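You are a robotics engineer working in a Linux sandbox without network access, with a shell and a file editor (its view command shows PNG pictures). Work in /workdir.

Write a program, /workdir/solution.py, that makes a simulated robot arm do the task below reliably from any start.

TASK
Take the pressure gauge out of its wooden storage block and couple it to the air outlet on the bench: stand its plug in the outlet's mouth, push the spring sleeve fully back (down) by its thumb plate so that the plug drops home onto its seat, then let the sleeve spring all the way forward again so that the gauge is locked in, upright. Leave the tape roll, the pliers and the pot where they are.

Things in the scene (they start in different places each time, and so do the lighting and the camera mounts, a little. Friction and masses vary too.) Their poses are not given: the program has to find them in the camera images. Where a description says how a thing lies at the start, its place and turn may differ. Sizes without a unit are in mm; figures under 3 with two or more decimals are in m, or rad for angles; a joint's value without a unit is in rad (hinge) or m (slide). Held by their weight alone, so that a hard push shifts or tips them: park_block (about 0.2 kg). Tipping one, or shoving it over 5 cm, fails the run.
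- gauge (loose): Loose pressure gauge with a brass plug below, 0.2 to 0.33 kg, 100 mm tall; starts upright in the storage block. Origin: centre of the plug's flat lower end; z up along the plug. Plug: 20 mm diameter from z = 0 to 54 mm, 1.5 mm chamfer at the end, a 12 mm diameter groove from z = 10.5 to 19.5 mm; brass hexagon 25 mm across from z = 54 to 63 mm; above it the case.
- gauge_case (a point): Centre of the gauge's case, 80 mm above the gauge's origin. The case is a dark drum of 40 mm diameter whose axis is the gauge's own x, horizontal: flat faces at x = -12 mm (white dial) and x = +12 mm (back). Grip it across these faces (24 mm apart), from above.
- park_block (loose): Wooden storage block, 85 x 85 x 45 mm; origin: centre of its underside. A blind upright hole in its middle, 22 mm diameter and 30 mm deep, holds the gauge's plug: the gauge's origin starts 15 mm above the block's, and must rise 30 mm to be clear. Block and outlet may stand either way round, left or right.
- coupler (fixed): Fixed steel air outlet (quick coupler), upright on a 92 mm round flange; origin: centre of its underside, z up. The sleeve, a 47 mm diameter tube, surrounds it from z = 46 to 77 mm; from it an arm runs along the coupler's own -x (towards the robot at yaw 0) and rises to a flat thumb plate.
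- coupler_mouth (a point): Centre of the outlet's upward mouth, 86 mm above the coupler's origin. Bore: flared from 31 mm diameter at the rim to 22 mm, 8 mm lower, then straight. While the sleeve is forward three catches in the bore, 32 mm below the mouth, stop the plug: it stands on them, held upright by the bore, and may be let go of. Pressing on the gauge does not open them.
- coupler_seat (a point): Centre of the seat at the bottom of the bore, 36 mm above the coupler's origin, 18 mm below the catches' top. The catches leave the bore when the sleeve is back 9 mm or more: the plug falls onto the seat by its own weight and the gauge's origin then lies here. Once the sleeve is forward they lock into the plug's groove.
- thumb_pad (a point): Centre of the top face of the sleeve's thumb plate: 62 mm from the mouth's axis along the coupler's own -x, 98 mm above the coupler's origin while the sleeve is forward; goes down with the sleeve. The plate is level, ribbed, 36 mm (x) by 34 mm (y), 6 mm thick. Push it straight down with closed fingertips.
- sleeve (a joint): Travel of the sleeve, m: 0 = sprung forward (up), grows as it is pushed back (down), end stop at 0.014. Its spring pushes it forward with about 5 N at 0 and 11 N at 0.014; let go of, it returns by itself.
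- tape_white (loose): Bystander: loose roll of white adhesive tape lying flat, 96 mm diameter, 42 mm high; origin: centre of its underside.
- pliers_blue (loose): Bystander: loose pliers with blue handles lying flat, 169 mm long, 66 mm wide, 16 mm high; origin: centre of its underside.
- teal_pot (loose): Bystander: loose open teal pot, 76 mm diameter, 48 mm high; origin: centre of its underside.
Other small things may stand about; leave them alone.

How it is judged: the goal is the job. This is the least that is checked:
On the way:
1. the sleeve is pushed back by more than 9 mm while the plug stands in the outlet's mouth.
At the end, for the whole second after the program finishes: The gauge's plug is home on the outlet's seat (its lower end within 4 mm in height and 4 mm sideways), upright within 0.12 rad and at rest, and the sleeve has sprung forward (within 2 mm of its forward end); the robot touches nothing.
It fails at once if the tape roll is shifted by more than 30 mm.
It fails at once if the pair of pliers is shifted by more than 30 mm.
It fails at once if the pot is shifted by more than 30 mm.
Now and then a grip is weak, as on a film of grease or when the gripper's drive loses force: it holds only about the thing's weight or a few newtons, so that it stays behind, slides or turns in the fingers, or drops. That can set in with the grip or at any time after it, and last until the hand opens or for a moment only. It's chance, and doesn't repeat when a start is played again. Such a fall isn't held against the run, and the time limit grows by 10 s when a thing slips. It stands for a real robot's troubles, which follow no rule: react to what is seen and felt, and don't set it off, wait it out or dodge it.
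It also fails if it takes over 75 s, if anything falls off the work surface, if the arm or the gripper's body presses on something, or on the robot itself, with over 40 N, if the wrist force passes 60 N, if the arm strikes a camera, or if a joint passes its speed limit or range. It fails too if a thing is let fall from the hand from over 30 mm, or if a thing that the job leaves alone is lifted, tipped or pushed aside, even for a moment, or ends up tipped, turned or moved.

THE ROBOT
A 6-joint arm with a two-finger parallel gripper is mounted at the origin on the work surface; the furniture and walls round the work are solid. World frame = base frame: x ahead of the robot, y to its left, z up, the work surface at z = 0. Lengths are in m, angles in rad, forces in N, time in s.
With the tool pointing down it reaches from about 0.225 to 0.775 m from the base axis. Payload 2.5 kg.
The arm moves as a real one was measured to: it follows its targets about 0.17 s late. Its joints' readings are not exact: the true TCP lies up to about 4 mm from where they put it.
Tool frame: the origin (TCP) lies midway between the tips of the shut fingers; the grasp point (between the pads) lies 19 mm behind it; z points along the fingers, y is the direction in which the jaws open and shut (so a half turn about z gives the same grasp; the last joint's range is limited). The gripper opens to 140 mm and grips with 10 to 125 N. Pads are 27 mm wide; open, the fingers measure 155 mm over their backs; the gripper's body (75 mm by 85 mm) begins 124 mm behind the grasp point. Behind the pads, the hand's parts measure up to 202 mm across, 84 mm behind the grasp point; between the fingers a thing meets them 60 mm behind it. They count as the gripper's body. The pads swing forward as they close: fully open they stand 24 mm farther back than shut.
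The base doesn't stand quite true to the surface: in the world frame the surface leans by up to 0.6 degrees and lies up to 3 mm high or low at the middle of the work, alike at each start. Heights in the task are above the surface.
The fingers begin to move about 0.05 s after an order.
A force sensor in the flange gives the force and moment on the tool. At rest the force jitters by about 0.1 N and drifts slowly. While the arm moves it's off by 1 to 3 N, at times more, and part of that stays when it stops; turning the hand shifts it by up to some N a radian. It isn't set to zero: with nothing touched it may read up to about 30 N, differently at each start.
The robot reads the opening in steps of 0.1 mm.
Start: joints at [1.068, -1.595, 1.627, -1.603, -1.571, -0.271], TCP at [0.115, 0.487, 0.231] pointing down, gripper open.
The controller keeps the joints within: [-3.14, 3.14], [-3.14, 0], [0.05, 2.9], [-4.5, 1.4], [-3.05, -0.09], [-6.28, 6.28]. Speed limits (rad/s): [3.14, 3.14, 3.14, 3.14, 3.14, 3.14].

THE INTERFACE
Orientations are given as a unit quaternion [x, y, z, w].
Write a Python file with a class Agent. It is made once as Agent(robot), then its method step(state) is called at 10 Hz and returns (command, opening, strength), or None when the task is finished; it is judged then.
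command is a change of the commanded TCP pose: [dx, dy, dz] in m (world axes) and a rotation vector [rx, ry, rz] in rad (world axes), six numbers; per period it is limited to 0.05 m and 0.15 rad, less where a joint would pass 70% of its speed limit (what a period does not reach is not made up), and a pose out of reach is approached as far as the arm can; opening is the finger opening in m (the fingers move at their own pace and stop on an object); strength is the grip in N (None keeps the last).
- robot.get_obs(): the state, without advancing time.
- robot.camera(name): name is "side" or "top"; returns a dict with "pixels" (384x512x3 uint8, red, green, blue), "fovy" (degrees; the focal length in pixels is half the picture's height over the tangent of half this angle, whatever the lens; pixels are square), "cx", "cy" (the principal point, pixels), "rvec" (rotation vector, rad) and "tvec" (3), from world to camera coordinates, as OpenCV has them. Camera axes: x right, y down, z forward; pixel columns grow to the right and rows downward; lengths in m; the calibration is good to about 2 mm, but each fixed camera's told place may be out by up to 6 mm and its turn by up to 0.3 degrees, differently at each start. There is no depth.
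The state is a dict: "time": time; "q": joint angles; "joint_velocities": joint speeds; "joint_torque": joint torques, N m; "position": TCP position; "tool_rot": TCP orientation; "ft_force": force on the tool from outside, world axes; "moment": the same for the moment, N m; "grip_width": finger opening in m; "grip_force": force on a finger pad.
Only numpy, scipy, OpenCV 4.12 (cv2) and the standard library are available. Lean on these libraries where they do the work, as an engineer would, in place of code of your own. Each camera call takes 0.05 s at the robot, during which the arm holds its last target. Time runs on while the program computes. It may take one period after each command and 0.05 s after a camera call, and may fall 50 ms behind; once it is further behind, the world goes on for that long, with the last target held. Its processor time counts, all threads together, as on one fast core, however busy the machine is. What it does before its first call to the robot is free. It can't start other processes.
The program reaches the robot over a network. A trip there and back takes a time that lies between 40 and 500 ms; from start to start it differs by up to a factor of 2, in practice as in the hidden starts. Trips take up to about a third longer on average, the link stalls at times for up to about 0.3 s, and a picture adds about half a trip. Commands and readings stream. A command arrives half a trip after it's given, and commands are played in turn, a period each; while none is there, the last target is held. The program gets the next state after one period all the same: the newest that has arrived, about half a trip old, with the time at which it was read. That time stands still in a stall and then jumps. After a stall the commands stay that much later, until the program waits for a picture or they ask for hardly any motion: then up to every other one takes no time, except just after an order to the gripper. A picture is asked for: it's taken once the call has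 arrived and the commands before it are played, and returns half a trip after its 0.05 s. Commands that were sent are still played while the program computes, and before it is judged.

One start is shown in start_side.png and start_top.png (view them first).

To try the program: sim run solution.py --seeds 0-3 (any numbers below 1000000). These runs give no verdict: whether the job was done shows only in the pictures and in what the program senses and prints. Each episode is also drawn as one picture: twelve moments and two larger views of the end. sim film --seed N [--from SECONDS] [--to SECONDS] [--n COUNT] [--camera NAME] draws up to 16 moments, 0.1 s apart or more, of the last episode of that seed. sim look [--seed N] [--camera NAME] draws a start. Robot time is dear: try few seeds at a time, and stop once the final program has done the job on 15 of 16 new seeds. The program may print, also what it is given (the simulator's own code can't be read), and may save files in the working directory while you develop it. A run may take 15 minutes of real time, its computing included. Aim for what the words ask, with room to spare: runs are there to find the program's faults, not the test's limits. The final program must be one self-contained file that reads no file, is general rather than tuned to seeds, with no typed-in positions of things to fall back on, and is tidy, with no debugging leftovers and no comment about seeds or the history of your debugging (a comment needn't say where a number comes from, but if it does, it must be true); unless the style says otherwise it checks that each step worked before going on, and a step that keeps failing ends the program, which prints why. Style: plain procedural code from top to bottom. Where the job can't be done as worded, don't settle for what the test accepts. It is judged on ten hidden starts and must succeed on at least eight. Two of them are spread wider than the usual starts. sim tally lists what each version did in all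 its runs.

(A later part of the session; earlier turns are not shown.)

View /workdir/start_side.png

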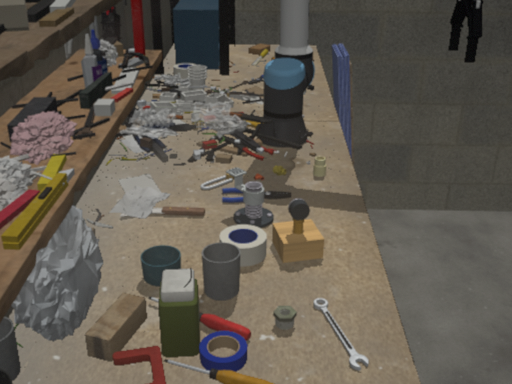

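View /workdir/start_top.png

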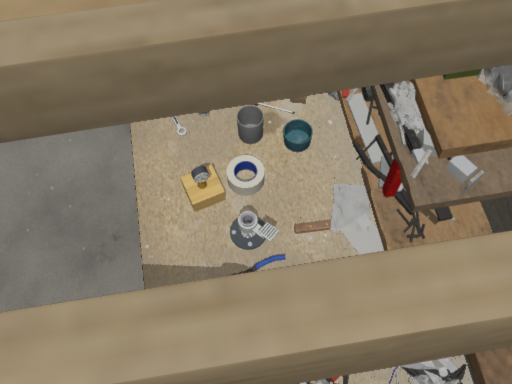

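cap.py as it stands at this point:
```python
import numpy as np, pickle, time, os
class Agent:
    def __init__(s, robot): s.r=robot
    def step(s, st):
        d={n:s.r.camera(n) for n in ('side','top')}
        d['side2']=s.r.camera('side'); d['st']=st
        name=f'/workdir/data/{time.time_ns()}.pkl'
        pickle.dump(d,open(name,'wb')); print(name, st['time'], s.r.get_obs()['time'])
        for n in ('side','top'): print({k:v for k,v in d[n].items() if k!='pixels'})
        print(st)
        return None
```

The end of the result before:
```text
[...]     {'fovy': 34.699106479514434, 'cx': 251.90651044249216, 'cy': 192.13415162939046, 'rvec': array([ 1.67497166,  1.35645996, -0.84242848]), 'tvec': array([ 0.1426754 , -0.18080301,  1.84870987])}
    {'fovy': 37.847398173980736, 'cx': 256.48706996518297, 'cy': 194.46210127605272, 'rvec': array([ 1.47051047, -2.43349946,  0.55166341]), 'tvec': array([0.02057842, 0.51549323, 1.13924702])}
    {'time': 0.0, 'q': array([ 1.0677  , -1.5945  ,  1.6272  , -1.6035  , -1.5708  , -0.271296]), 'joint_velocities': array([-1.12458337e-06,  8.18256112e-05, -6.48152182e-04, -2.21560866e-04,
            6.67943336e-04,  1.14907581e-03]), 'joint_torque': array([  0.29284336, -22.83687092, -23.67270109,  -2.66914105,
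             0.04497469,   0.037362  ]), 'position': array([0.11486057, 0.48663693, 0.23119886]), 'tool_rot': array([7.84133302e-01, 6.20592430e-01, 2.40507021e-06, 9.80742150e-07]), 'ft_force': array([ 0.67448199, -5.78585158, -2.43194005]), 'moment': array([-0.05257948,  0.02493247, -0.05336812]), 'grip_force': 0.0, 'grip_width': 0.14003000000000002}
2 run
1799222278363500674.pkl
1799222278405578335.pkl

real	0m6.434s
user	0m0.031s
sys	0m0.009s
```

```bash
cd /workdir; rm data/*; sed -i '/for n in (.side.,.top.): print/d; /print(st)/d; s/d\[.side2.\]=s.r.camera(.side.); //' cap.py; sim run cap.py --seeds 0-39 > cap.log; cat > ren.py <<'E'
import re,os
t=open('cap.log').read()
for s,f in re.findall(r'seed (\d+):.*?(/workdir/data/\d+\.pkl)',t,re.S): os.rename(f,f'data/s{int(s):03d}.pkl')
E
python3 ren.py; ls data | wc -l; grep ran cap.log | head -40 | tr '\n' ' '
cat > v.py <<'E'
import pickle,cv2,numpy as np,glob
D=[pickle.load(open(f,'rb')) for f in sorted(glob.glob('data/s*.pkl'))]
for n in ('side','top'):
    for d in D[:6]:
        c=d[n];R=cv2.Rodrigues(c['rvec'])[0];print(n,-R.T@c['tvec'],R[2],192/np.tan(np.radians(c['fovy']/2)))
def mosaic(ims,n): 
    ims=list(ims)
    while len(ims)%n: ims.append(0*ims[0])
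    return np.vstack([np.hstack(ims[i:i+n]) for i in range(0,len(ims),n)])
cv2.imwrite('m_top.png',mosaic([d['top']['pixels'][60:300,90:380,::-1] for d in D[8:]],6))
cv2.imwrite('m_side.png',mosaic([d['side']['pixels'][140:320,130:420,::-1] for d in D[8:]],6))
E
python3 v.py
```

View /workdir/m_side.png

View /workdir/m_top.png

```text
40
seed 0: ran (1.73 s) seed 1: ran (1.82 s) seed 2: ran (1.77 s) seed 3: ran (1.92 s) seed 4: ran (1.86 s) seed 5: ran (1.91 s) seed 6: ran (1.75 s) seed 7: ran (1.72 s) seed 8: ran (1.95 s) seed 9: ran (1.78 s) seed 10: ran (1.69 s) seed 11: ran (1.76 s) seed 12: ran (1.76 s) seed 13: ran (1.8 s) seed 14: ran (1.73 s) seed 15: ran (1.89 s) seed 16: ran (1.95 s) seed 17: ran (1.91 s) seed 18: ran (1.97 s) seed 19: ran (1.94 s) seed 20: ran (1.72 s) seed 21: ran (1.67 s) seed 22: ran (1.83 s) seed 23: ran (1.75 s) seed 24: ran (1.78 s) seed 25: ran (1.71 s) seed 26: ran (1.68 s) seed 27: ran (1.82 s) seed 28: ran (1.91 s) seed 29: ran (1.72 s) seed 30: ran (1.76 s) seed 31: ran (1.92 s) seed 32: ran (1.81 s) seed 33: ran (1.72 s) seed 34: ran (1.93 s) seed 35: ran (1.8 s) seed 36: ran (1.82 s) seed 37: ran (1.69 s) seed 38: ran (1.95 s) seed 39: ran (1.81 s) side [ 1.64859235 -0.48664108  0.65738548] [-0.88165233  0.18649157 -0.43348595] 614.5684599087847
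side [ 1.66595985 -0.4816066   0.68074007] [-0.87335013  0.1750818  -0.45453923] 614.5684599087847
side [ 1.67108399 -0.48666825  0.67588353] [-0.87340457  0.20252223 -0.44288734] 614.5684599087847
side [ 1.64806805 -0.48913126  0.67237204] [-0.86446321  0.20819395 -0.45755724] 614.5684599087847
side [ 1.65497227 -0.48033527  0.68119845] [-0.87670526  0.17691211 -0.44731419] 614.5684599087847
side [ 1.67704542 -0.49182649  0.66674079] [-0.87633616  0.20528167 -0.43576872] 614.5684599087847
top [-0.0304      0.03081016  1.25454623] [ 0.41585148 -0.18649566 -0.890105  ] 560.0301178149897
top [-0.03058248  0.02011133  1.2500803 ] [ 0.39453768 -0.1919932  -0.89859815] 560.0301178149897
top [-0.04457643  0.01263983  1.27883518] [ 0.40873943 -0.17872355 -0.89498043] 560.0301178149897
top [-0.02927986  0.01220448  1.27389382] [ 0.401034   -0.18064344 -0.89807554] 560.0301178149897
top [-0.02836112  0.01831181  1.2467017 ] [ 0.41593612 -0.19305414 -0.88866599] 560.0301178149897
top [-0.05421781  0.01855139  1.27647219] [ 0.42036677 -0.18693202 -0.88788974] 560.0301178149897
```

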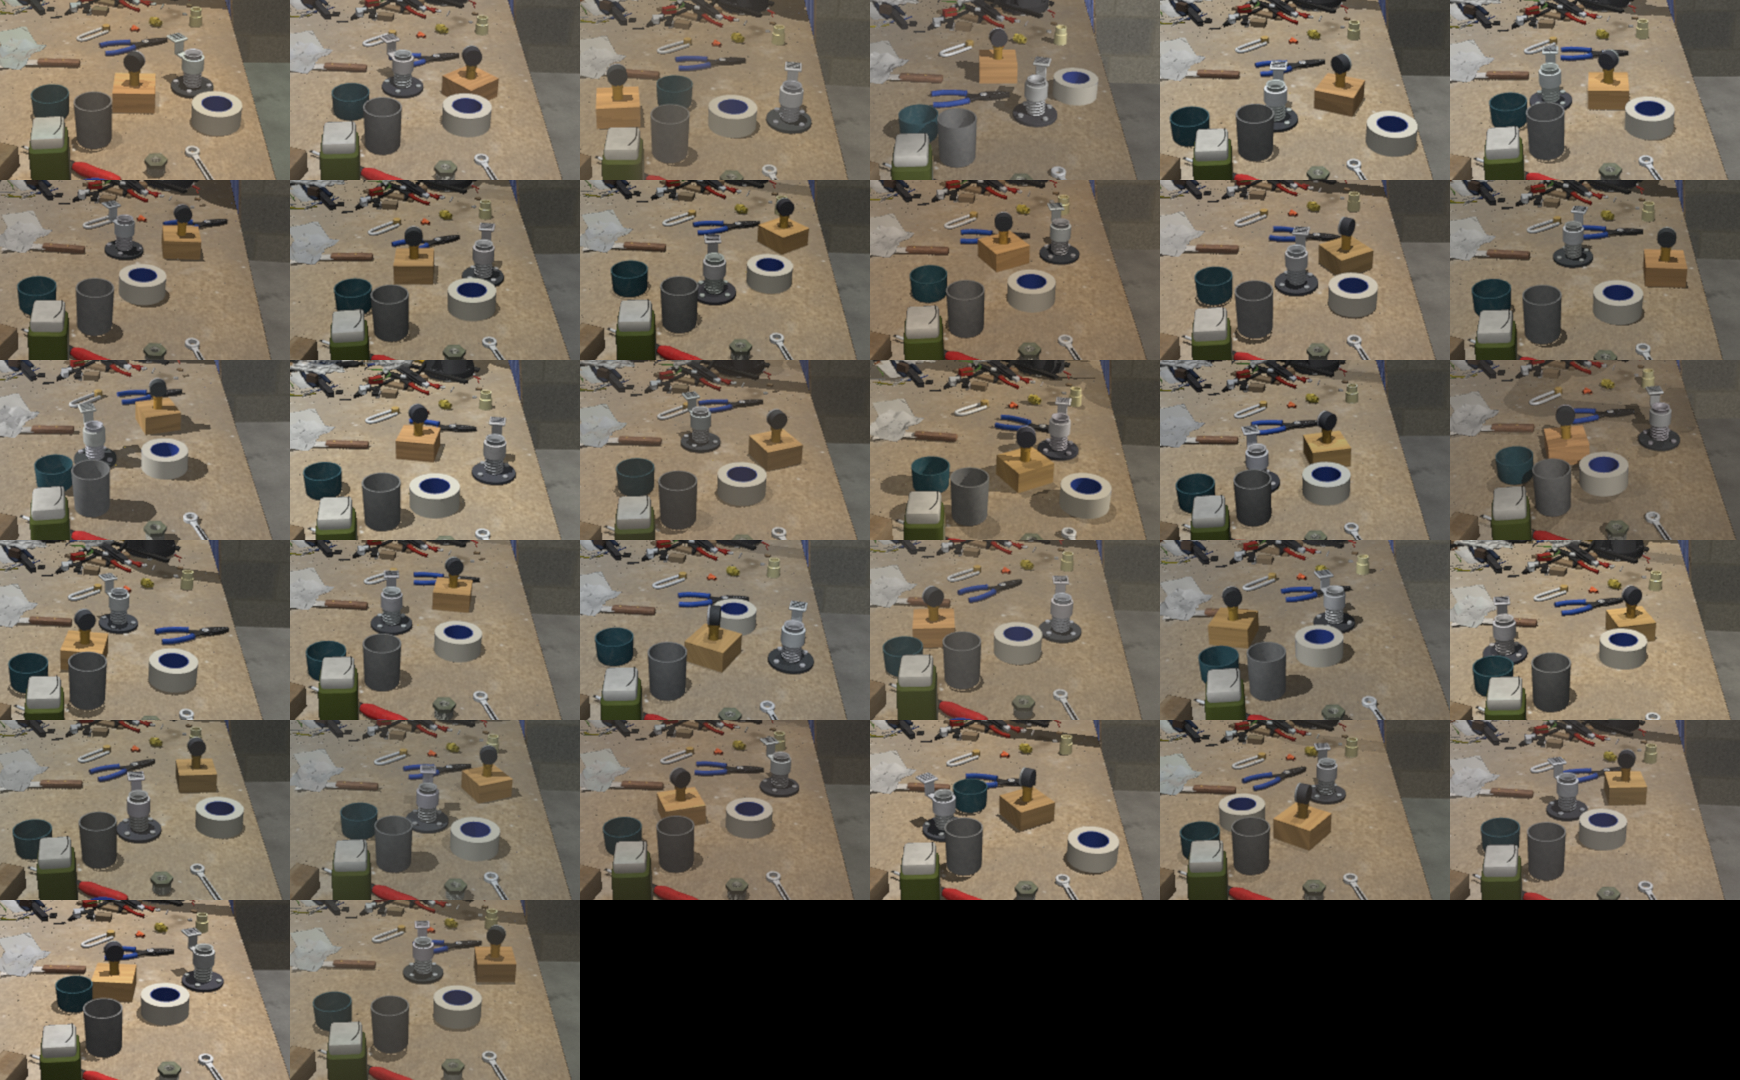

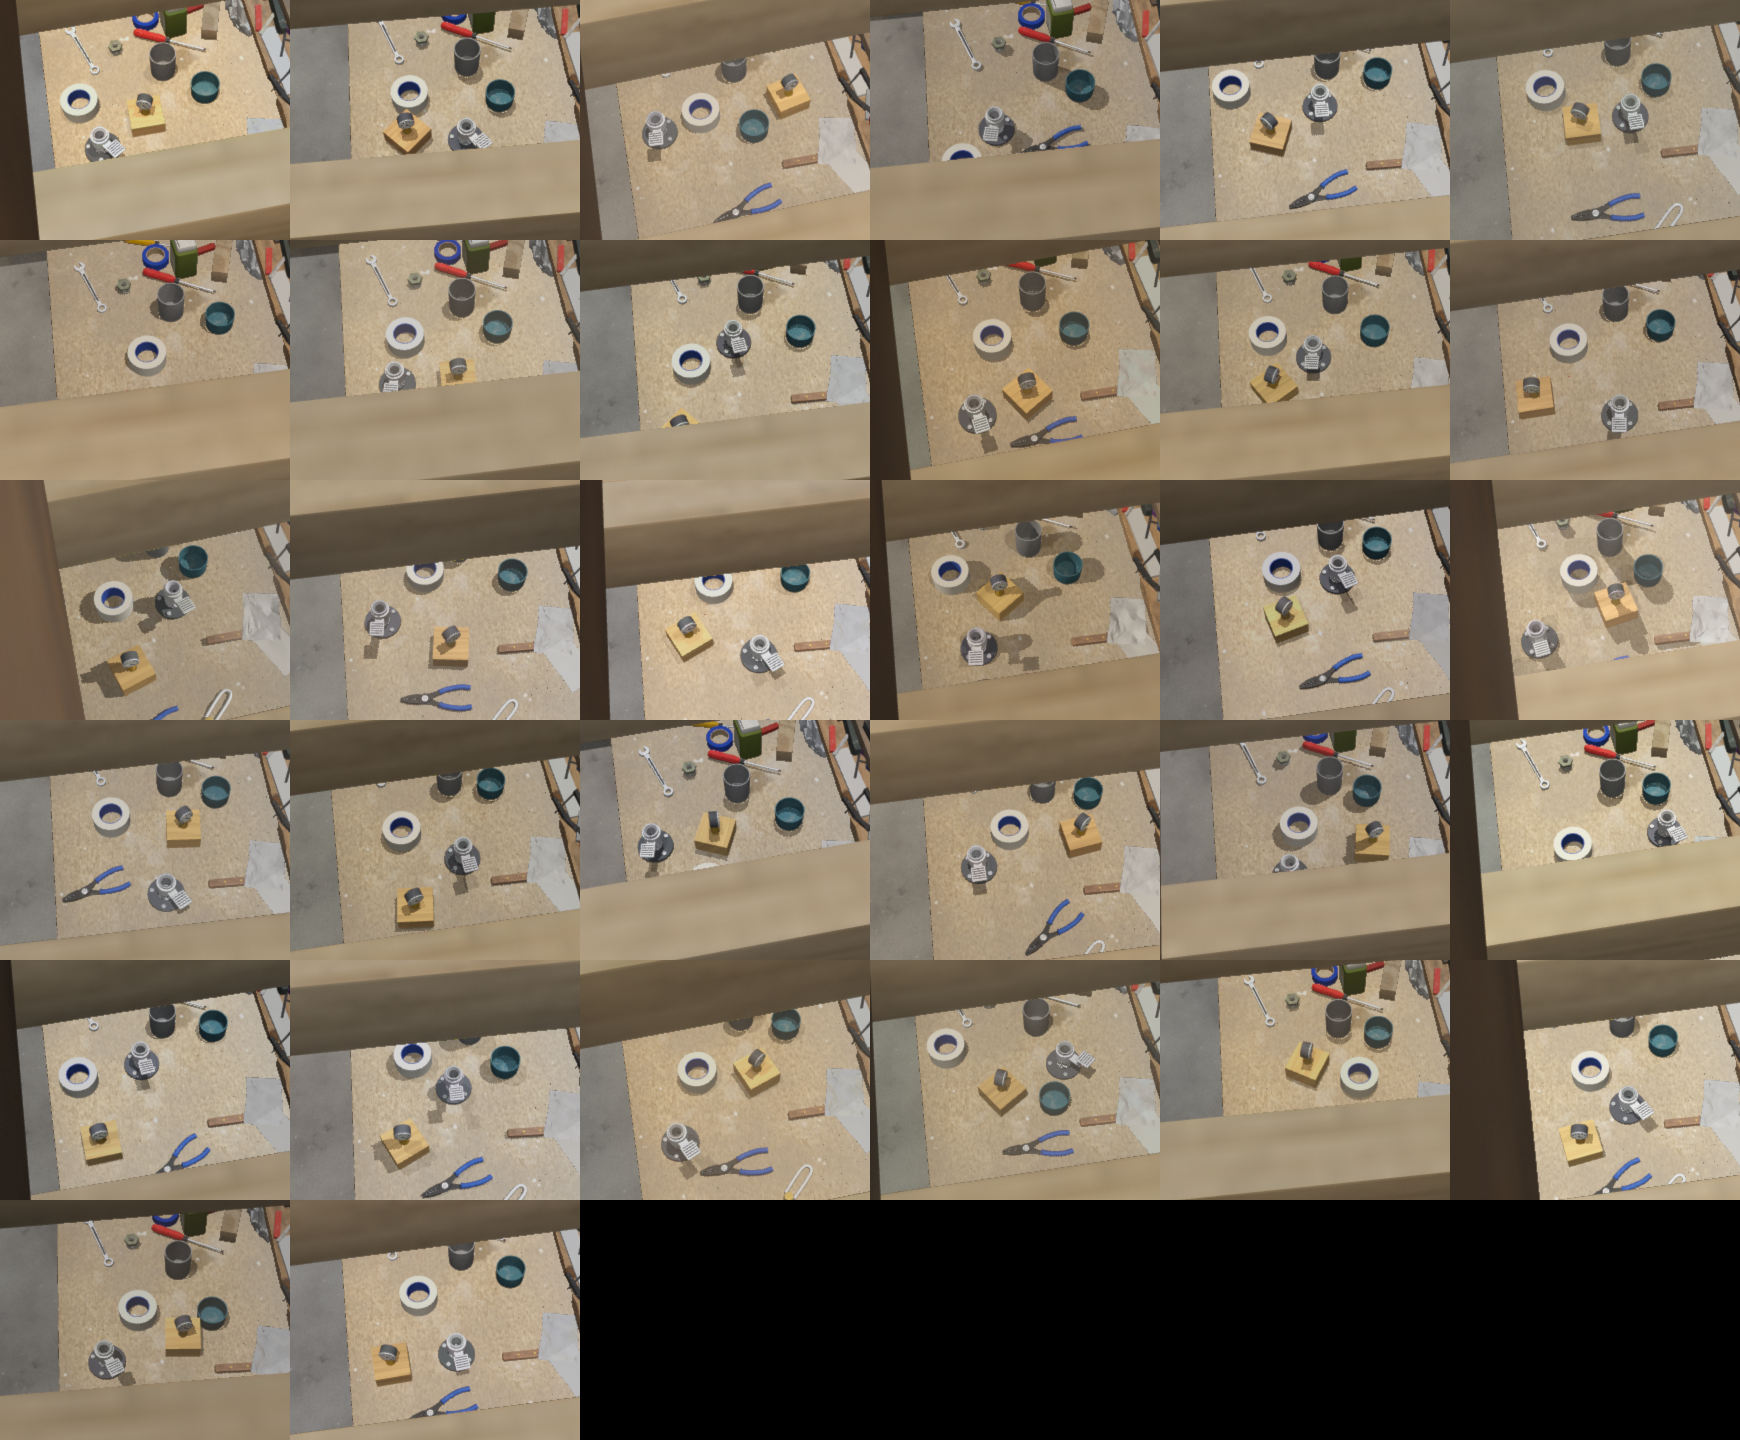

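```bash
cd /workdir; cat > lib.py <<'E'
import pickle,cv2,numpy as np,glob
D=[pickle.load(open(f,'rb')) for f in sorted(glob.glob('/workdir/data/s*.pkl'))]
def mosaic(ims,n): 
    ims=list(ims)
    while len(ims)%n: ims.append(0*ims[0])
    return np.vstack([np.hstack(ims[i:i+n]) for i in range(0,len(ims),n)])
def crop(im,u,v,h=36,s=6):
    M=np.array([[s,0,-(u-h)*s],[0,s,-(v-h)*s]],float)
    return cv2.warpAffine(np.ascontiguousarray(im[...,::-1]),M,(2*h*s,2*h*s),flags=cv2.INTER_CUBIC)
E
python3 -c "
from lib import *
L=[(4,'side',308,242),(1,'side',260,215),(2,'side',308,205),(5,'side',215,215),(4,'top',208,186),(1,'top',250,184),(2,'top',206,226),(5,'top',282,196),
(4,'side',189,222),(1,'side',367,228),(0,'side',200,222),(3,'side',300,212),(4,'top',308,175),(1,'top',156,182),(0,'top',310,175),(3,'top',211,195)]
cv2.imwrite('z.png',mosaic([crop(D[i][n]['pixels'],u,v) for i,n,u,v in L],4))"
```

View /workdir/z.png

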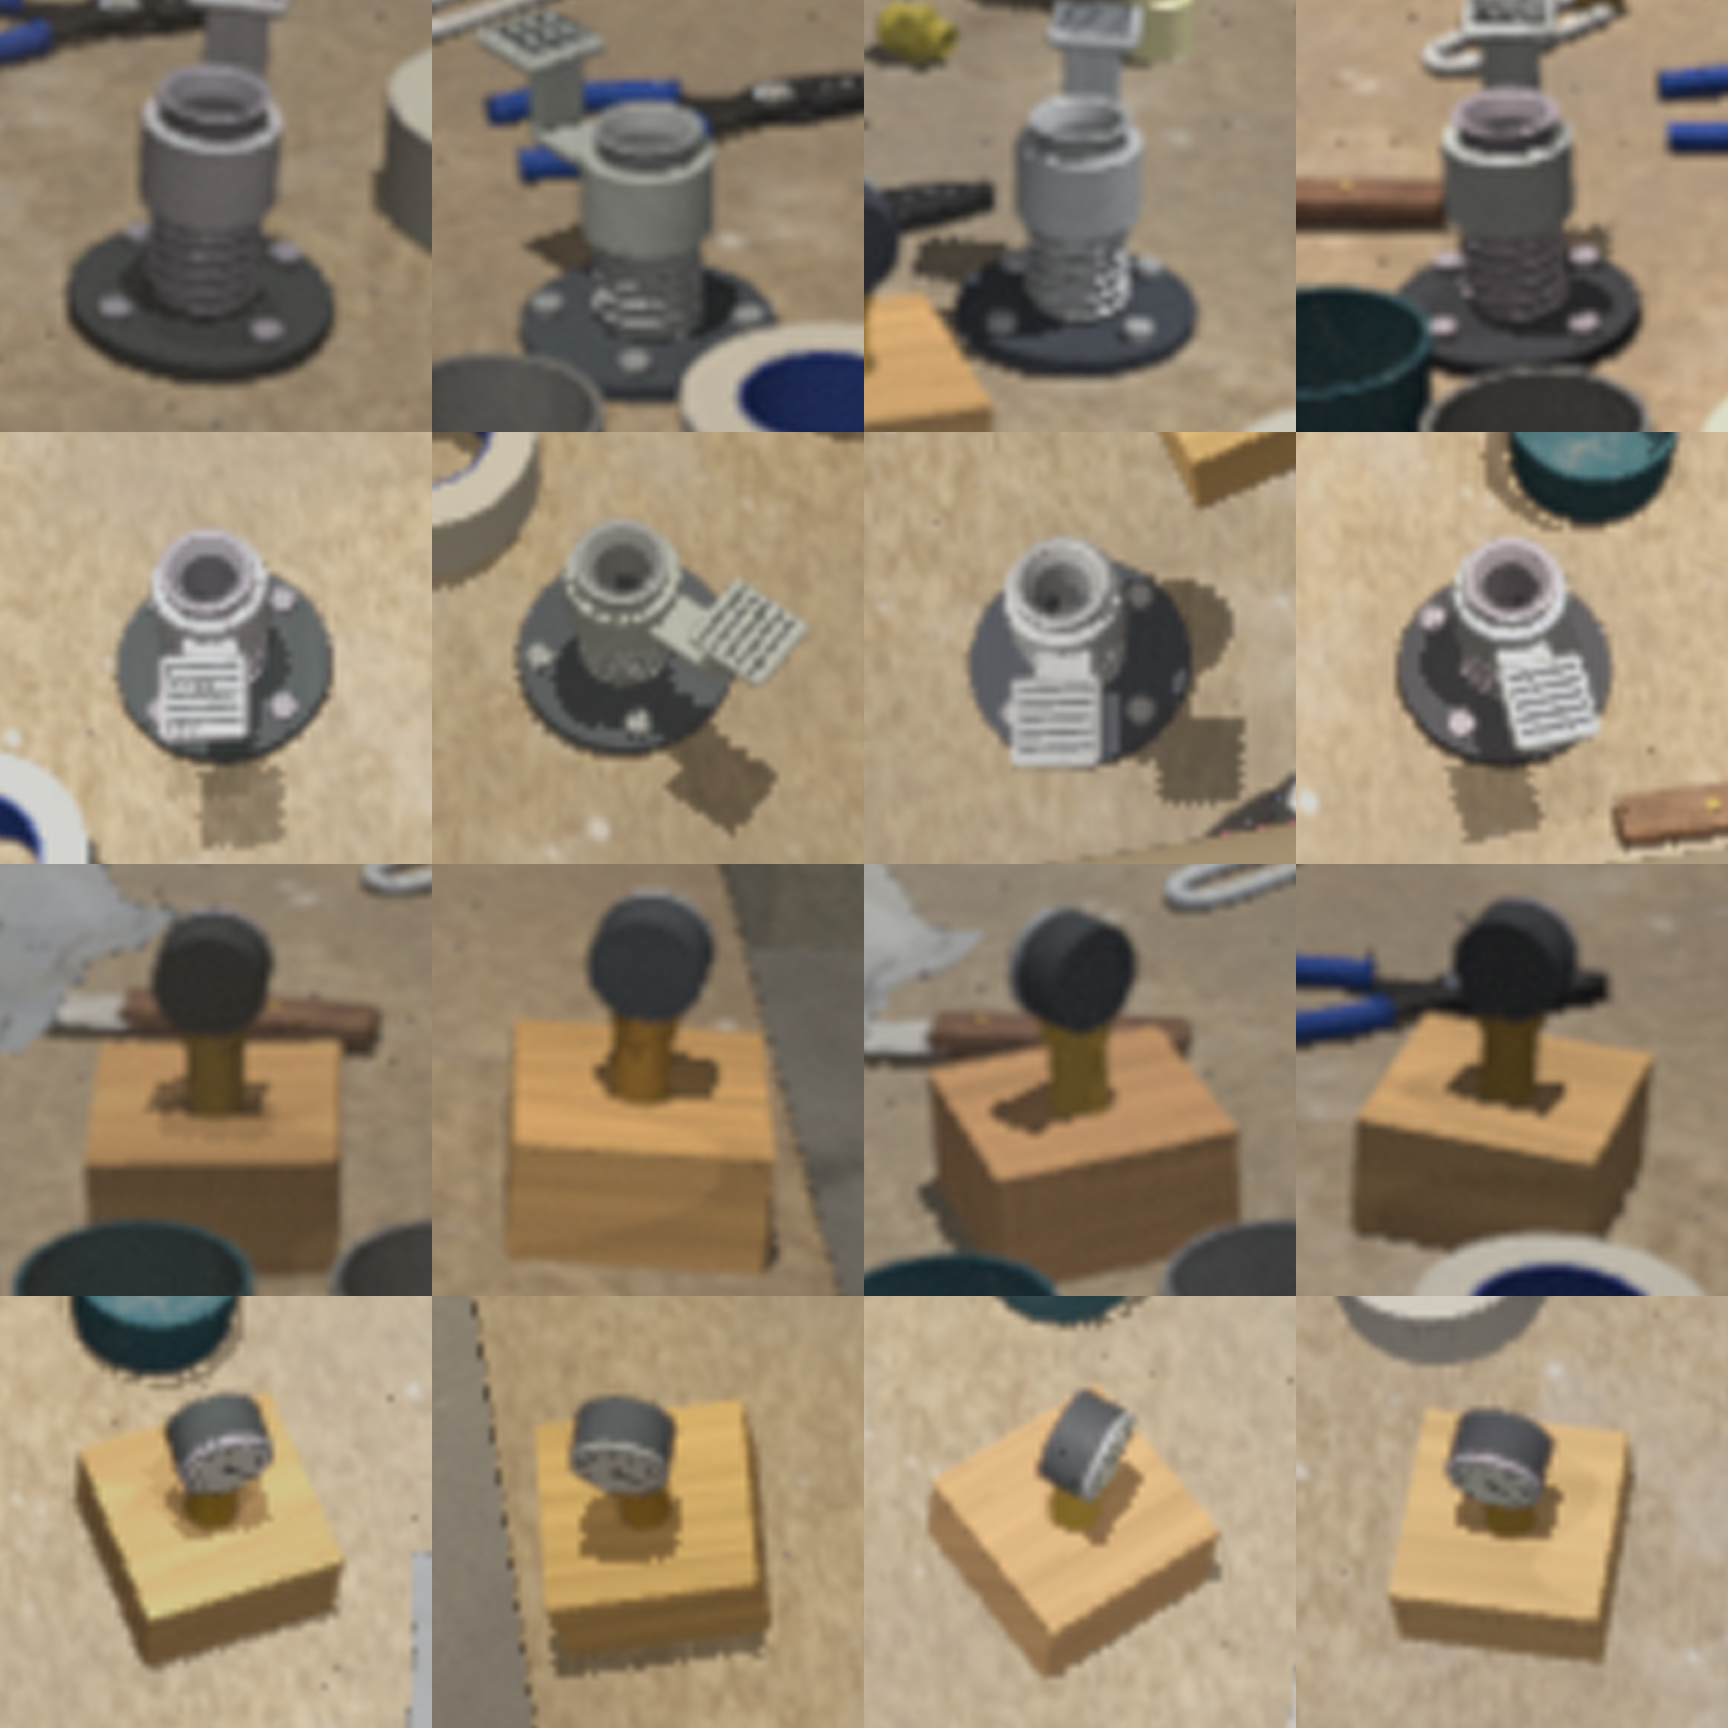

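```bash
cd /workdir; cat > vis.py <<'E'
import cv2
import numpy as np
from scipy.ndimage import maximum_filter
from scipy.optimize import least_squares, minimize
from scipy.spatial.transform import Rotation

cv2.setNumThreads(1)
MM = 0.001
UP = np.array([0.0, 0.0, 1.0])

# ---------------------------------------------------------------- shapes (mm)

def prism(profile, low, high, colour=None, axes=(0, 1, 2), weight=1.0):
    """Convex solid: an anticlockwise profile drawn out along the last of `axes`."""
    ring = np.asarray(profile, float)
    n = len(ring)
    order = np.argsort(axes)
    bottom = np.c_[ring, np.full(n, low)][:, order] * MM
    top = np.c_[ring, np.full(n, high)][:, order] * MM
    side = np.roll(ring, -1, axis=0) - ring
    walls = np.c_[side[:, 1], -side[:, 0], np.zeros(n)] / np.linalg.norm(side, axis=1)[:, None]
    normals = np.vstack([walls, -UP, UP])[:, order]
    offsets = np.sum(normals * np.vstack([bottom, bottom[0], top[0]]), axis=1)
    points, tangents, faces = [], [], []
    for i in range(n):
        j = (i + 1) % n
        for a, b, pair in ((bottom[i], bottom[j], (i, n)), (top[i], top[j], (i, n + 1)), (bottom[j], top[j], (i, j))):
            length = np.linalg.norm(b - a)
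            count = max(1, round(length / (3 * MM)))
            points += [a + (b - a) * (k + 0.5) / count for k in range(count)]
            tangents += [(b - a) / length] * count
            faces += [pair] * count
    faces = np.array(faces)
    sharp = np.sum(normals[faces[:, 0]] * normals[faces[:, 1]], axis=1) < 0.3
    rng = np.random.default_rng(0)
    corners = np.vstack([bottom, top])
    mix = rng.dirichlet(np.full(len(corners), 2.5 / len(corners)), 24)
    return dict(normals=normals, offsets=offsets, points=np.array(points), tangents=np.array(tangents),
                faces=faces, sharp=sharp, inside=mix @ corners, colour=colour, weight=weight)


def disc(radius, centre=(0, 0)):
    angles = np.linspace(0, 2 * np.pi, max(16, round(radius * 1.8)), endpoint=False)
    return radius * np.c_[np.cos(angles), np.sin(angles)] + centre


def rect(x0, x1, y0, y1):
    return [(x0, y0), (x1, y0), (x1, y1), (x0, y1)]


def gauge_shape(z=0):
    return [prism(disc(10), z, z + 54, "brass"), prism(disc(13), z + 54, z + 63, "brass", weight=0.3),
            prism(disc(20, (0, z + 80)), -12, 12, "dark", axes=(1, 2, 0))]

GAUGE = gauge_shape()
BLOCK = [prism(rect(-42.5, 42.5, -42.5, 42.5), 0, 45, "wood")]
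PARKED = [prism(disc(10), 45, 69, "brass")] + gauge_shape(15)[1:]
OUTLET = [prism(disc(46), 0, 7, "dark"), prism(disc(19), 7, 46, "steel", weight=0.3), prism(disc(23.5), 46, 77, "steel"),
          prism(disc(18), 77, 86, "steel"), prism(rect(-48, -23, -10, 10), 70, 76, weight=0.5),
          prism(rect(-50, -44, -10, 10), 76, 92), prism(rect(-80, -44, -17, 17), 92, 98, "steel")]

# ---------------------------------------------------------------- pictures
ZOOM = 2

def prepare(shot):
    rgb = shot["pixels"].astype(np.float32)
    R = cv2.Rodrigues(np.asarray(shot["rvec"], float))[0]
    t = np.asarray(shot["tvec"], float).ravel()
    f = rgb.shape[0] / 2 / np.tan(np.radians(shot["fovy"]) / 2)
    K = np.array([[f, 0, shot["cx"]], [0, f, shot["cy"]], [0, 0, 1]])
    view = dict(P=K @ np.c_[R, t], eye=-R.T @ t, R=R, rgb=rgb)
    xs, ys = np.meshgrid(np.linspace(0.3, 0.7, 30), np.linspace(-0.35, 0.0, 30))
    bench = np.median(sample(rgb, project(view, np.c_[xs.ravel(), ys.ravel(), np.zeros(xs.size)])), axis=0)
    view["bench"] = bench
    r, g, b = cv2.split(np.log((rgb + 4) / (bench + 4)))
    light, warm = (r + g + b) / 3, r - b
    view["light"], view["warm"] = light, warm
    ramp = lambda v, a, c: np.clip((v - a) / (c - a), 0, 1)
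    grey = ramp(warm, -0.12, -0.25) * ramp(warm, -0.95, -0.7)
    view["colours"] = dict(dark=grey * ramp(light, -0.1, -0.5), steel=grey * ramp(light, -0.9, -0.5),
                           wood=ramp(warm, 0.1, 0.3), brass=ramp(warm, 0.2, 0.45) * ramp(light, 0.0, -0.3))
    big = cv2.resize(cv2.GaussianBlur(rgb, (0, 0), 0.5) / np.float32(bench.mean()), None, fx=ZOOM, fy=ZOOM, interpolation=cv2.INTER_CUBIC)
    big = cv2.transform(big, np.array([[1 / 3, 1 / 3, 1 / 3], [0.8, 0, -0.8], [-0.4, 0.8, -0.4]], np.float32))
    gx, gy = (cv2.Scharr(big, cv2.CV_32F, dx, 1 - dx, scale=ZOOM / 32) for dx in (1, 0))
    total = lambda v: cv2.transform(v, np.ones((1, 3), np.float32))
    xx, yy, xy = total(gx * gx), total(gy * gy), total(gx * gy)
    strength = np.sqrt(xx + yy) + 1e-6
    scale = 1 / (strength * (cv2.GaussianBlur(cv2.dilate(strength, np.ones((5, 5))), (0, 0), 1.5) + 0.04))
    view["edges"] = cv2.merge([(xx - yy) * scale, 2 * xy * scale])
    return view


def project(view, points):
    h = points @ view["P"][:, :3].T + view["P"][:, 3]
    return h[..., :2] / h[..., 2:]


def sample(image, pixels):
    grid = np.asarray(pixels, np.float32)
    out = cv2.remap(image, grid.reshape(-1, grid.shape[-2], 2), None, cv2.INTER_LINEAR)
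    return out.reshape(grid.shape[:-1] + image.shape[2:])


def yawed(yaw):
    c, s = np.cos(yaw), np.sin(yaw)
    return np.array([[c, -s, 0], [s, c, 0], [0, 0, 1]])


def outline(view, shape, R, origin, screens=()):
    eye = R.T @ (view["eye"] - origin)
    points, tangents, weights, owners = [], [], [], []
    for k, solid in enumerate(shape):
        facing = (solid["normals"] @ eye > solid["offsets"])[solid["faces"]]
        keep = (facing[:, 0] != facing[:, 1]) | (facing[:, 0] & solid["sharp"])
        points.append(solid["points"][keep]); tangents.append(solid["tangents"][keep])
        weights.append(np.full(keep.sum(), solid["weight"]))
    points, tangents, weights = map(np.concatenate, (points, tangents, weights))
    ray = eye - points
    ray /= np.linalg.norm(ray, axis=1)[:, None]
    seen = weights > 0
    for solid in shape:
        gap = solid["offsets"] - 0.2 * MM - points @ solid["normals"].T
        rate = ray @ solid["normals"].T + 1e-12
        enter = np.max(np.where(rate < 0, gap / rate, 0), axis=1)
        leave = np.min(np.where(rate > 0, gap / rate, np.inf), axis=1)
        seen &= leave <= enter
    weights = weights * np.linalg.norm(np.cross(tangents, ray), axis=1)
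    return points[seen], tangents[seen], weights[seen] / weights[seen].sum()


def edge_score(view, lines, R, origins, blurred=False):
    points, tangents, weights = lines
    origins = np.atleast_2d(origins)
    world = points @ R.T
    mid = origins.mean(axis=0)
    along = project(view, world + mid + tangents @ R.T * MM) - project(view, world + mid)
    angle = 2 * np.arctan2(along[:, 1], along[:, 0])
    found = sample(view["edges"], (project(view, world + origins[:, None]) + 0.5) * ZOOM - 0.5)
    agree = -(found[..., 0] * np.cos(angle) + found[..., 1] * np.sin(angle))
    return np.maximum(agree, -0.2) @ weights


def colour_score(view, shape, R, origins):
    origins = np.atleast_2d(origins)
    parts = [s for s in shape if s["colour"]]
    return sum(sample(view["colours"][s["colour"]], project(view, s["inside"] @ R.T + origins[:, None])).mean(axis=1)
               for s in parts) / len(parts)


def grid(centre, reach, step):
    ticks = np.arange(-reach, reach + step / 2, step)
    xs, ys = np.meshgrid(ticks, ticks, indexing="ij")
    return np.c_[xs.ravel(), ys.ravel(), np.zeros(xs.size)] + centre


def polish(view, shape, pose_of, start, steps):
    lines = outline(view, shape, *pose_of(start))
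    simplex = np.vstack([np.zeros(len(steps)), np.eye(len(steps))])
    best = minimize(lambda d: -edge_score(view, lines, *pose_of(start + d * steps))[0], simplex[0], method="Nelder-Mead",
                    options=dict(initial_simplex=simplex, xatol=0.05, fatol=1e-3))
    return start + best.x * steps, -best.fun


def fit_standing(view, shape, guess, reach, yaws):
    spots = grid(guess, reach, 2 * MM)
    trials = []
    for yaw in yaws:
        R = yawed(yaw)
        score = edge_score(view, outline(view, shape, R, guess), R, spots) + 0.3*colour_score(view, shape, R, spots)
        trials.append((score.max(), *spots[score.argmax(), :2], yaw))
    pose_of = lambda p: (yawed(p[2]), np.array([p[0], p[1], guess[2]]))
    pose, score = polish(view, shape, pose_of, np.array(max(trials)[1:]), np.array([1.5 * MM, 1.5 * MM, 0.08]))
    return pose, score, colour_score(view, shape, *pose_of(pose))[0]


def candidates(view, shape, count):
    spots = grid(np.array([0.4, 0, 0]), 0.5, 6 * MM)
    reach = np.linalg.norm(spots, axis=1)
    usable = (reach > 0.225) & (reach < 0.775)
    score = np.zeros(len(spots))
    score[usable] = colour_score(view, shape, np.eye(3), spots[usable])
    side = int(round(np.sqrt(len(spots))))
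    peaks = np.flatnonzero(score == maximum_filter(score.reshape(side, side), 9).ravel())
    peaks = peaks[np.argsort(-score[peaks])[:count]]
    return spots[peaks], score[peaks]
E
cat > t1.py <<'E'
from lib import *; from vis import *; import time
def draw(view,shape,R,o,im,u,v,h=36,s=6,col=(0,255,0)):
    p=project(view,outline(view,shape,R,o)[0]@R.T+o)
    for a in (p-[u-h,v-h])*s: cv2.circle(im,(int(round(a[0])),int(round(a[1]))),1,col,-1)
if __name__=='__main__':
  for i,d in enumerate(D):
    t=time.time(); v=prepare(d['side']); t1=time.time()
    s=f'{i} {v["bench"]} '
    for sh in (PARKED+BLOCK,OUTLET):
        c,sc=candidates(v,sh,4); s+=' | '+' '.join(f'({a[0]:.2f},{a[1]:.2f}){b:.2f}' for a,b in zip(c,sc))
    print(s, round(t1-t,2), round(time.time()-t1,2))
E
python3 t1.py
```

```text
0 [142.28906 128.89551 109.25391]  | (0.55,-0.36)0.94 (0.25,-0.16)0.49 (0.26,-0.10)0.47 (0.18,-0.24)0.39 | (-0.08,0.23)0.87 (-0.05,-0.39)0.83 (0.01,-0.37)0.79 (0.53,-0.13)0.76 0.06 0.17
1 [145.31152 127.34375 104.08789]  | (0.67,-0.05)0.90 (0.25,-0.16)0.49 (0.27,-0.10)0.47 (0.19,-0.24)0.38 | (0.57,-0.25)0.89 (-0.08,0.23)0.88 (-0.05,-0.39)0.80 (0.02,-0.38)0.78 0.03 0.16
2 [153.8086  139.92969 118.9043 ]  | (0.62,-0.21)0.91 (0.28,-0.17)0.50 (0.29,-0.12)0.48 (0.21,-0.25)0.41 | (-0.09,0.24)0.88 (0.53,-0.09)0.81 (-0.02,-0.39)0.81 (0.05,-0.39)0.78 0.02 0.16
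3 [141.95898  126.581055 107.120605]  | (0.59,-0.13)0.91 (0.27,-0.16)0.47 (0.28,-0.11)0.43 (0.19,-0.24)0.40 | (0.55,-0.36)0.91 (-0.03,-0.39)0.81 (0.03,-0.38)0.78 (-0.10,0.24)0.71 0.02 0.17
4 [141.5669  126.5249  105.30762]  | (0.56,-0.39)0.72 (0.26,-0.17)0.40 (0.38,-0.12)0.33 (0.18,-0.27)0.33 | (0.76,0.13)0.89 (0.77,0.04)0.88 (0.77,0.07)0.88 (-0.07,-0.40)0.84 0.02 0.16
5 [175.7539   152.27295  123.203125]  | (0.64,-0.10)0.91 (0.25,-0.17)0.49 (0.27,-0.12)0.43 (0.18,-0.25)0.37 | (0.77,0.03)0.89 (-0.05,-0.39)0.84 (0.51,-0.30)0.80 (0.01,-0.39)0.77 0.02 0.17
6 [135.35449 121.62793 105.35156]  | (0.55,-0.31)0.89 (0.27,-0.16)0.47 (0.28,-0.10)0.42 (0.19,-0.24)0.40 | (0.54,-0.07)0.88 (-0.08,0.24)0.86 (-0.05,0.23)0.84 (-0.03,-0.38)0.84 0.02 0.17
7 [170.98145 155.1626  130.00049]  | (0.57,-0.06)0.51 (0.26,-0.17)0.36 (0.18,-0.25)0.35 (-0.02,-0.30)0.30 | (-0.05,-0.39)0.83 (0.02,-0.39)0.79 (0.60,-0.35)0.78 (-0.10,-0.33)0.71 0.02 0.17
8 [165.229    143.34766  114.635254]  | (0.63,-0.23)0.70 (0.25,-0.17)0.41 (0.26,-0.11)0.34 (0.38,-0.12)0.31 | (0.58,-0.10)0.91 (0.77,0.03)0.87 (-0.06,-0.39)0.86 (0.01,-0.39)0.83 0.02 0.18
9 [159.73877 143.01172 119.18408]  | (0.60,-0.12)0.70 (0.27,-0.17)0.38 (0.18,-0.25)0.33 (0.27,-0.12)0.31 | (0.54,-0.26)0.88 (-0.05,-0.39)0.84 (-0.09,0.23)0.84 (-0.06,0.22)0.84 0.02 0.17
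10 [144.98828 128.64258 106.46484]  | (0.60,-0.41)0.79 (0.18,-0.25)0.32 (0.27,-0.10)0.32 (0.26,-0.16)0.28 | (-0.06,0.23)0.88 (0.66,-0.06)0.81 (-0.06,-0.39)0.70 (0.17,0.15)0.70 0.02 0.16
11 [129.4375   115.918945  97.75586 ]  | (0.43,-0.19)0.72 (0.19,-0.26)0.36 (0.27,-0.12)0.34 (0.29,-0.16)0.34 | (0.01,-0.39)0.82 (-0.10,0.23)0.81 (-0.04,-0.40)0.80 (-0.07,0.22)0.80 0.02 0.16
12 [164.5332  148.9414  125.90039]  | (0.60,-0.13)0.96 (0.25,-0.17)0.48 (0.27,-0.12)0.43 (0.18,-0.25)0.40 | (0.63,-0.26)0.91 (-0.05,-0.39)0.83 (0.01,-0.39)0.80 (0.07,-0.39)0.67 0.02 0.16
13 [160.42676 144.5664  121.5293 ]  | (0.57,-0.16)0.94 (0.24,-0.16)0.49 (0.25,-0.11)0.44 (0.16,-0.24)0.40 | (0.54,-0.28)0.96 (-0.10,0.24)0.87 (-0.08,-0.39)0.85 (0.64,-0.30)0.85 0.02 0.16
14 [141.54785 124.55664 102.00781]  | (0.47,-0.10)0.92 (0.27,-0.18)0.49 (0.28,-0.12)0.42 (0.20,-0.25)0.38 | (0.45,-0.24)0.92 (-0.10,0.23)0.90 (-0.03,-0.40)0.88 (0.03,-0.38)0.79 0.02 0.16
15 [142.5     128.14258 105.38574]  | (0.54,-0.23)0.88 (0.25,-0.16)0.48 (0.27,-0.11)0.43 (0.18,-0.24)0.42 | (0.77,0.05)0.87 (-0.05,-0.38)0.86 (0.01,-0.37)0.80 (-0.10,0.24)0.78 0.02 0.16
16 [144.11768  128.3164   105.134766]  | (0.47,-0.04)0.96 (0.27,-0.18)0.49 (0.28,-0.12)0.44 (0.20,-0.25)0.40 | (0.64,-0.24)0.91 (-0.03,-0.39)0.86 (0.04,-0.39)0.80 (-0.10,-0.33)0.79 0.02 0.17
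17 [133.53467  114.137695  90.53711 ]  | (0.51,-0.21)0.92 (0.25,-0.18)0.47 (0.27,-0.12)0.45 (0.18,-0.25)0.38 | (0.50,-0.07)0.93 (-0.05,-0.39)0.83 (-0.06,0.22)0.83 (-0.09,0.23)0.82 0.02 0.16
18 [149.3418  132.5498  110.29004]  | (0.55,-0.09)0.93 (0.25,-0.10)0.49 (0.25,-0.16)0.48 (0.17,-0.24)0.38 | (0.58,-0.21)0.84 (0.61,-0.21)0.83 (-0.07,-0.39)0.81 (0.01,-0.38)0.81 0.02 0.17
19 [131.35986 117.72363  98.48926]  | (0.60,-0.05)0.93 (0.27,-0.17)0.47 (0.28,-0.12)0.45 (0.20,-0.25)0.39 | (-0.09,0.23)0.89 (-0.03,-0.39)0.85 (0.47,-0.21)0.82 (0.04,-0.37)0.78 0.02 0.19
20 [149.89062 134.69922 113.86963]  | (0.47,-0.13)0.91 (0.27,-0.18)0.50 (0.28,-0.12)0.43 (0.20,-0.27)0.37 | (0.59,-0.30)0.94 (0.66,-0.31)0.91 (0.63,-0.30)0.91 (-0.06,0.22)0.89 0.02 0.17
21 [169.59814 153.70117 128.61523]  | (0.49,-0.21)0.95 (0.25,-0.16)0.49 (0.27,-0.11)0.42 (0.18,-0.24)0.38 | (-0.05,-0.39)0.87 (-0.10,0.24)0.83 (0.01,-0.37)0.77 (0.61,-0.07)0.76 0.02 0.18
22 [147.67578 129.7168  105.60254]  | (0.55,-0.08)0.63 (0.23,-0.16)0.37 (0.25,-0.11)0.29 (0.17,-0.26)0.27 | (0.43,-0.22)0.95 (0.76,0.09)0.87 (0.77,0.04)0.87 (-0.06,-0.39)0.85 0.02 0.17
23 [140.375   122.09131  97.15967]  | (0.62,-0.21)0.94 (0.24,-0.17)0.48 (0.26,-0.12)0.44 (0.17,-0.25)0.41 | (-0.10,0.23)0.89 (-0.06,-0.39)0.83 (0.52,-0.09)0.83 (0.01,-0.39)0.81 0.02 0.16
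24 [146.14258 131.93652 110.44629]  | (0.58,-0.15)0.91 (0.27,-0.18)0.50 (0.28,-0.12)0.43 (0.20,-0.25)0.39 | (0.62,-0.31)0.92 (-0.03,-0.40)0.86 (0.03,-0.39)0.80 (0.77,0.05)0.79 0.02 0.17
25 [113.375    100.59375   83.055176]  | (0.57,-0.26)0.73 (0.25,-0.16)0.41 (0.26,-0.10)0.40 (0.18,-0.24)0.38 | (0.55,-0.04)0.90 (0.01,-0.37)0.84 (-0.09,0.24)0.82 (-0.04,0.23)0.82 0.02 0.17
26 [155.01025 140.7168  119.04297]  | (0.61,-0.31)0.79 (0.27,-0.18)0.49 (0.28,-0.12)0.46 (0.20,-0.25)0.39 | (0.46,-0.21)0.92 (-0.03,-0.39)0.83 (0.04,-0.39)0.77 (-0.10,-0.33)0.69 0.02 0.16
27 [146.9834  132.93555 111.31641]  | (0.45,-0.10)0.89 (0.25,-0.16)0.48 (0.18,-0.24)0.39 (0.27,-0.10)0.38 | (0.52,-0.26)0.97 (-0.10,0.25)0.88 (0.61,-0.28)0.86 (-0.05,-0.38)0.86 0.02 0.17
28 [139.24365 128.03711 111.0625 ]  | (0.64,-0.22)0.90 (0.27,-0.16)0.49 (0.27,-0.10)0.44 (0.19,-0.24)0.40 | (-0.10,0.24)0.87 (-0.05,-0.39)0.81 (0.70,-0.07)0.77 (0.03,-0.38)0.77 0.02 0.16
29 [143.51172 128.17969 106.64844]  | (0.58,-0.36)0.82 (0.26,-0.16)0.37 (0.19,-0.25)0.34 (0.27,-0.10)0.32 | (-0.09,0.24)0.89 (-0.06,0.23)0.89 (0.59,-0.09)0.86 (-0.05,-0.39)0.78 0.02 0.16
30 [128.78857 116.83496 100.125  ]  | (0.53,-0.36)0.94 (0.25,-0.17)0.50 (0.27,-0.12)0.43 (0.18,-0.25)0.40 | (0.51,-0.13)0.91 (-0.09,0.23)0.85 (-0.05,-0.39)0.83 (0.01,-0.39)0.80 0.02 0.16
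31 [165.8916  147.      120.37988]  | (0.51,-0.12)0.81 (0.25,-0.17)0.48 (0.27,-0.12)0.45 (0.17,-0.25)0.39 | (0.53,-0.40)0.93 (-0.06,-0.39)0.86 (-0.09,0.23)0.81 (0.00,-0.38)0.80 0.02 0.16
32 [144.7041  133.2915  113.08008]  | (0.51,-0.06)0.73 (0.26,-0.16)0.36 (0.18,-0.25)0.34 (0.38,-0.12)0.33 | (0.65,-0.22)0.84 (-0.06,-0.39)0.81 (0.01,-0.38)0.75 (-0.10,0.24)0.67 0.02 0.16
33 [128.18945  118.987305 102.0293  ]  | (0.51,-0.07)0.84 (0.18,-0.26)0.35 (0.27,-0.11)0.33 (0.27,-0.16)0.33 | (-0.09,0.24)0.90 (0.60,-0.22)0.84 (-0.05,-0.39)0.77 (0.01,-0.37)0.74 0.02 0.16
34 [135.00977  118.234375  97.375   ]  | (0.57,-0.28)0.64 (0.26,-0.15)0.39 (0.18,-0.25)0.32 (0.24,-0.09)0.30 | (0.48,-0.04)0.94 (-0.10,0.25)0.88 (-0.08,-0.38)0.85 (0.01,-0.37)0.83 0.02 0.15
35 [157.16357 139.09473 114.61914]  | (0.60,-0.17)0.95 (0.26,-0.16)0.53 (0.27,-0.11)0.51 (0.19,-0.25)0.37 | (0.60,-0.35)0.85 (-0.04,-0.39)0.82 (0.02,-0.37)0.79 (-0.10,0.24)0.78 0.02 0.15
36 [141.54297  125.018555 101.75781 ]  | (0.65,-0.21)0.84 (0.25,-0.16)0.48 (0.27,-0.11)0.39 (0.18,-0.24)0.39 | (0.47,-0.10)0.95 (-0.06,-0.39)0.87 (-0.09,0.24)0.83 (0.77,0.00)0.82 0.02 0.15
37 [147.89844 131.39941 110.43359]  | (0.49,-0.11)0.70 (0.40,-0.12)0.45 (0.27,-0.17)0.37 (0.20,-0.25)0.32 | (0.52,-0.25)0.94 (-0.03,-0.39)0.86 (-0.10,0.24)0.85 (0.04,-0.37)0.80 0.02 0.15
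38 [172.11475 152.95312 122.53613]  | (0.54,-0.26)0.87 (0.25,-0.16)0.49 (0.27,-0.10)0.47 (0.18,-0.24)0.39 | (0.77,0.04)0.86 (-0.05,-0.38)0.85 (0.54,-0.06)0.83 (0.02,-0.37)0.78 0.02 0.17
39 [144.26123 129.21924 107.09033]  | (0.53,-0.06)0.69 (0.26,-0.16)0.36 (0.27,-0.11)0.31 (0.38,-0.12)0.28 | (0.49,-0.21)0.91 (0.01,-0.37)0.82 (-0.07,-0.39)0.82 (-0.06,0.23)0.75 0.02 0.16
```

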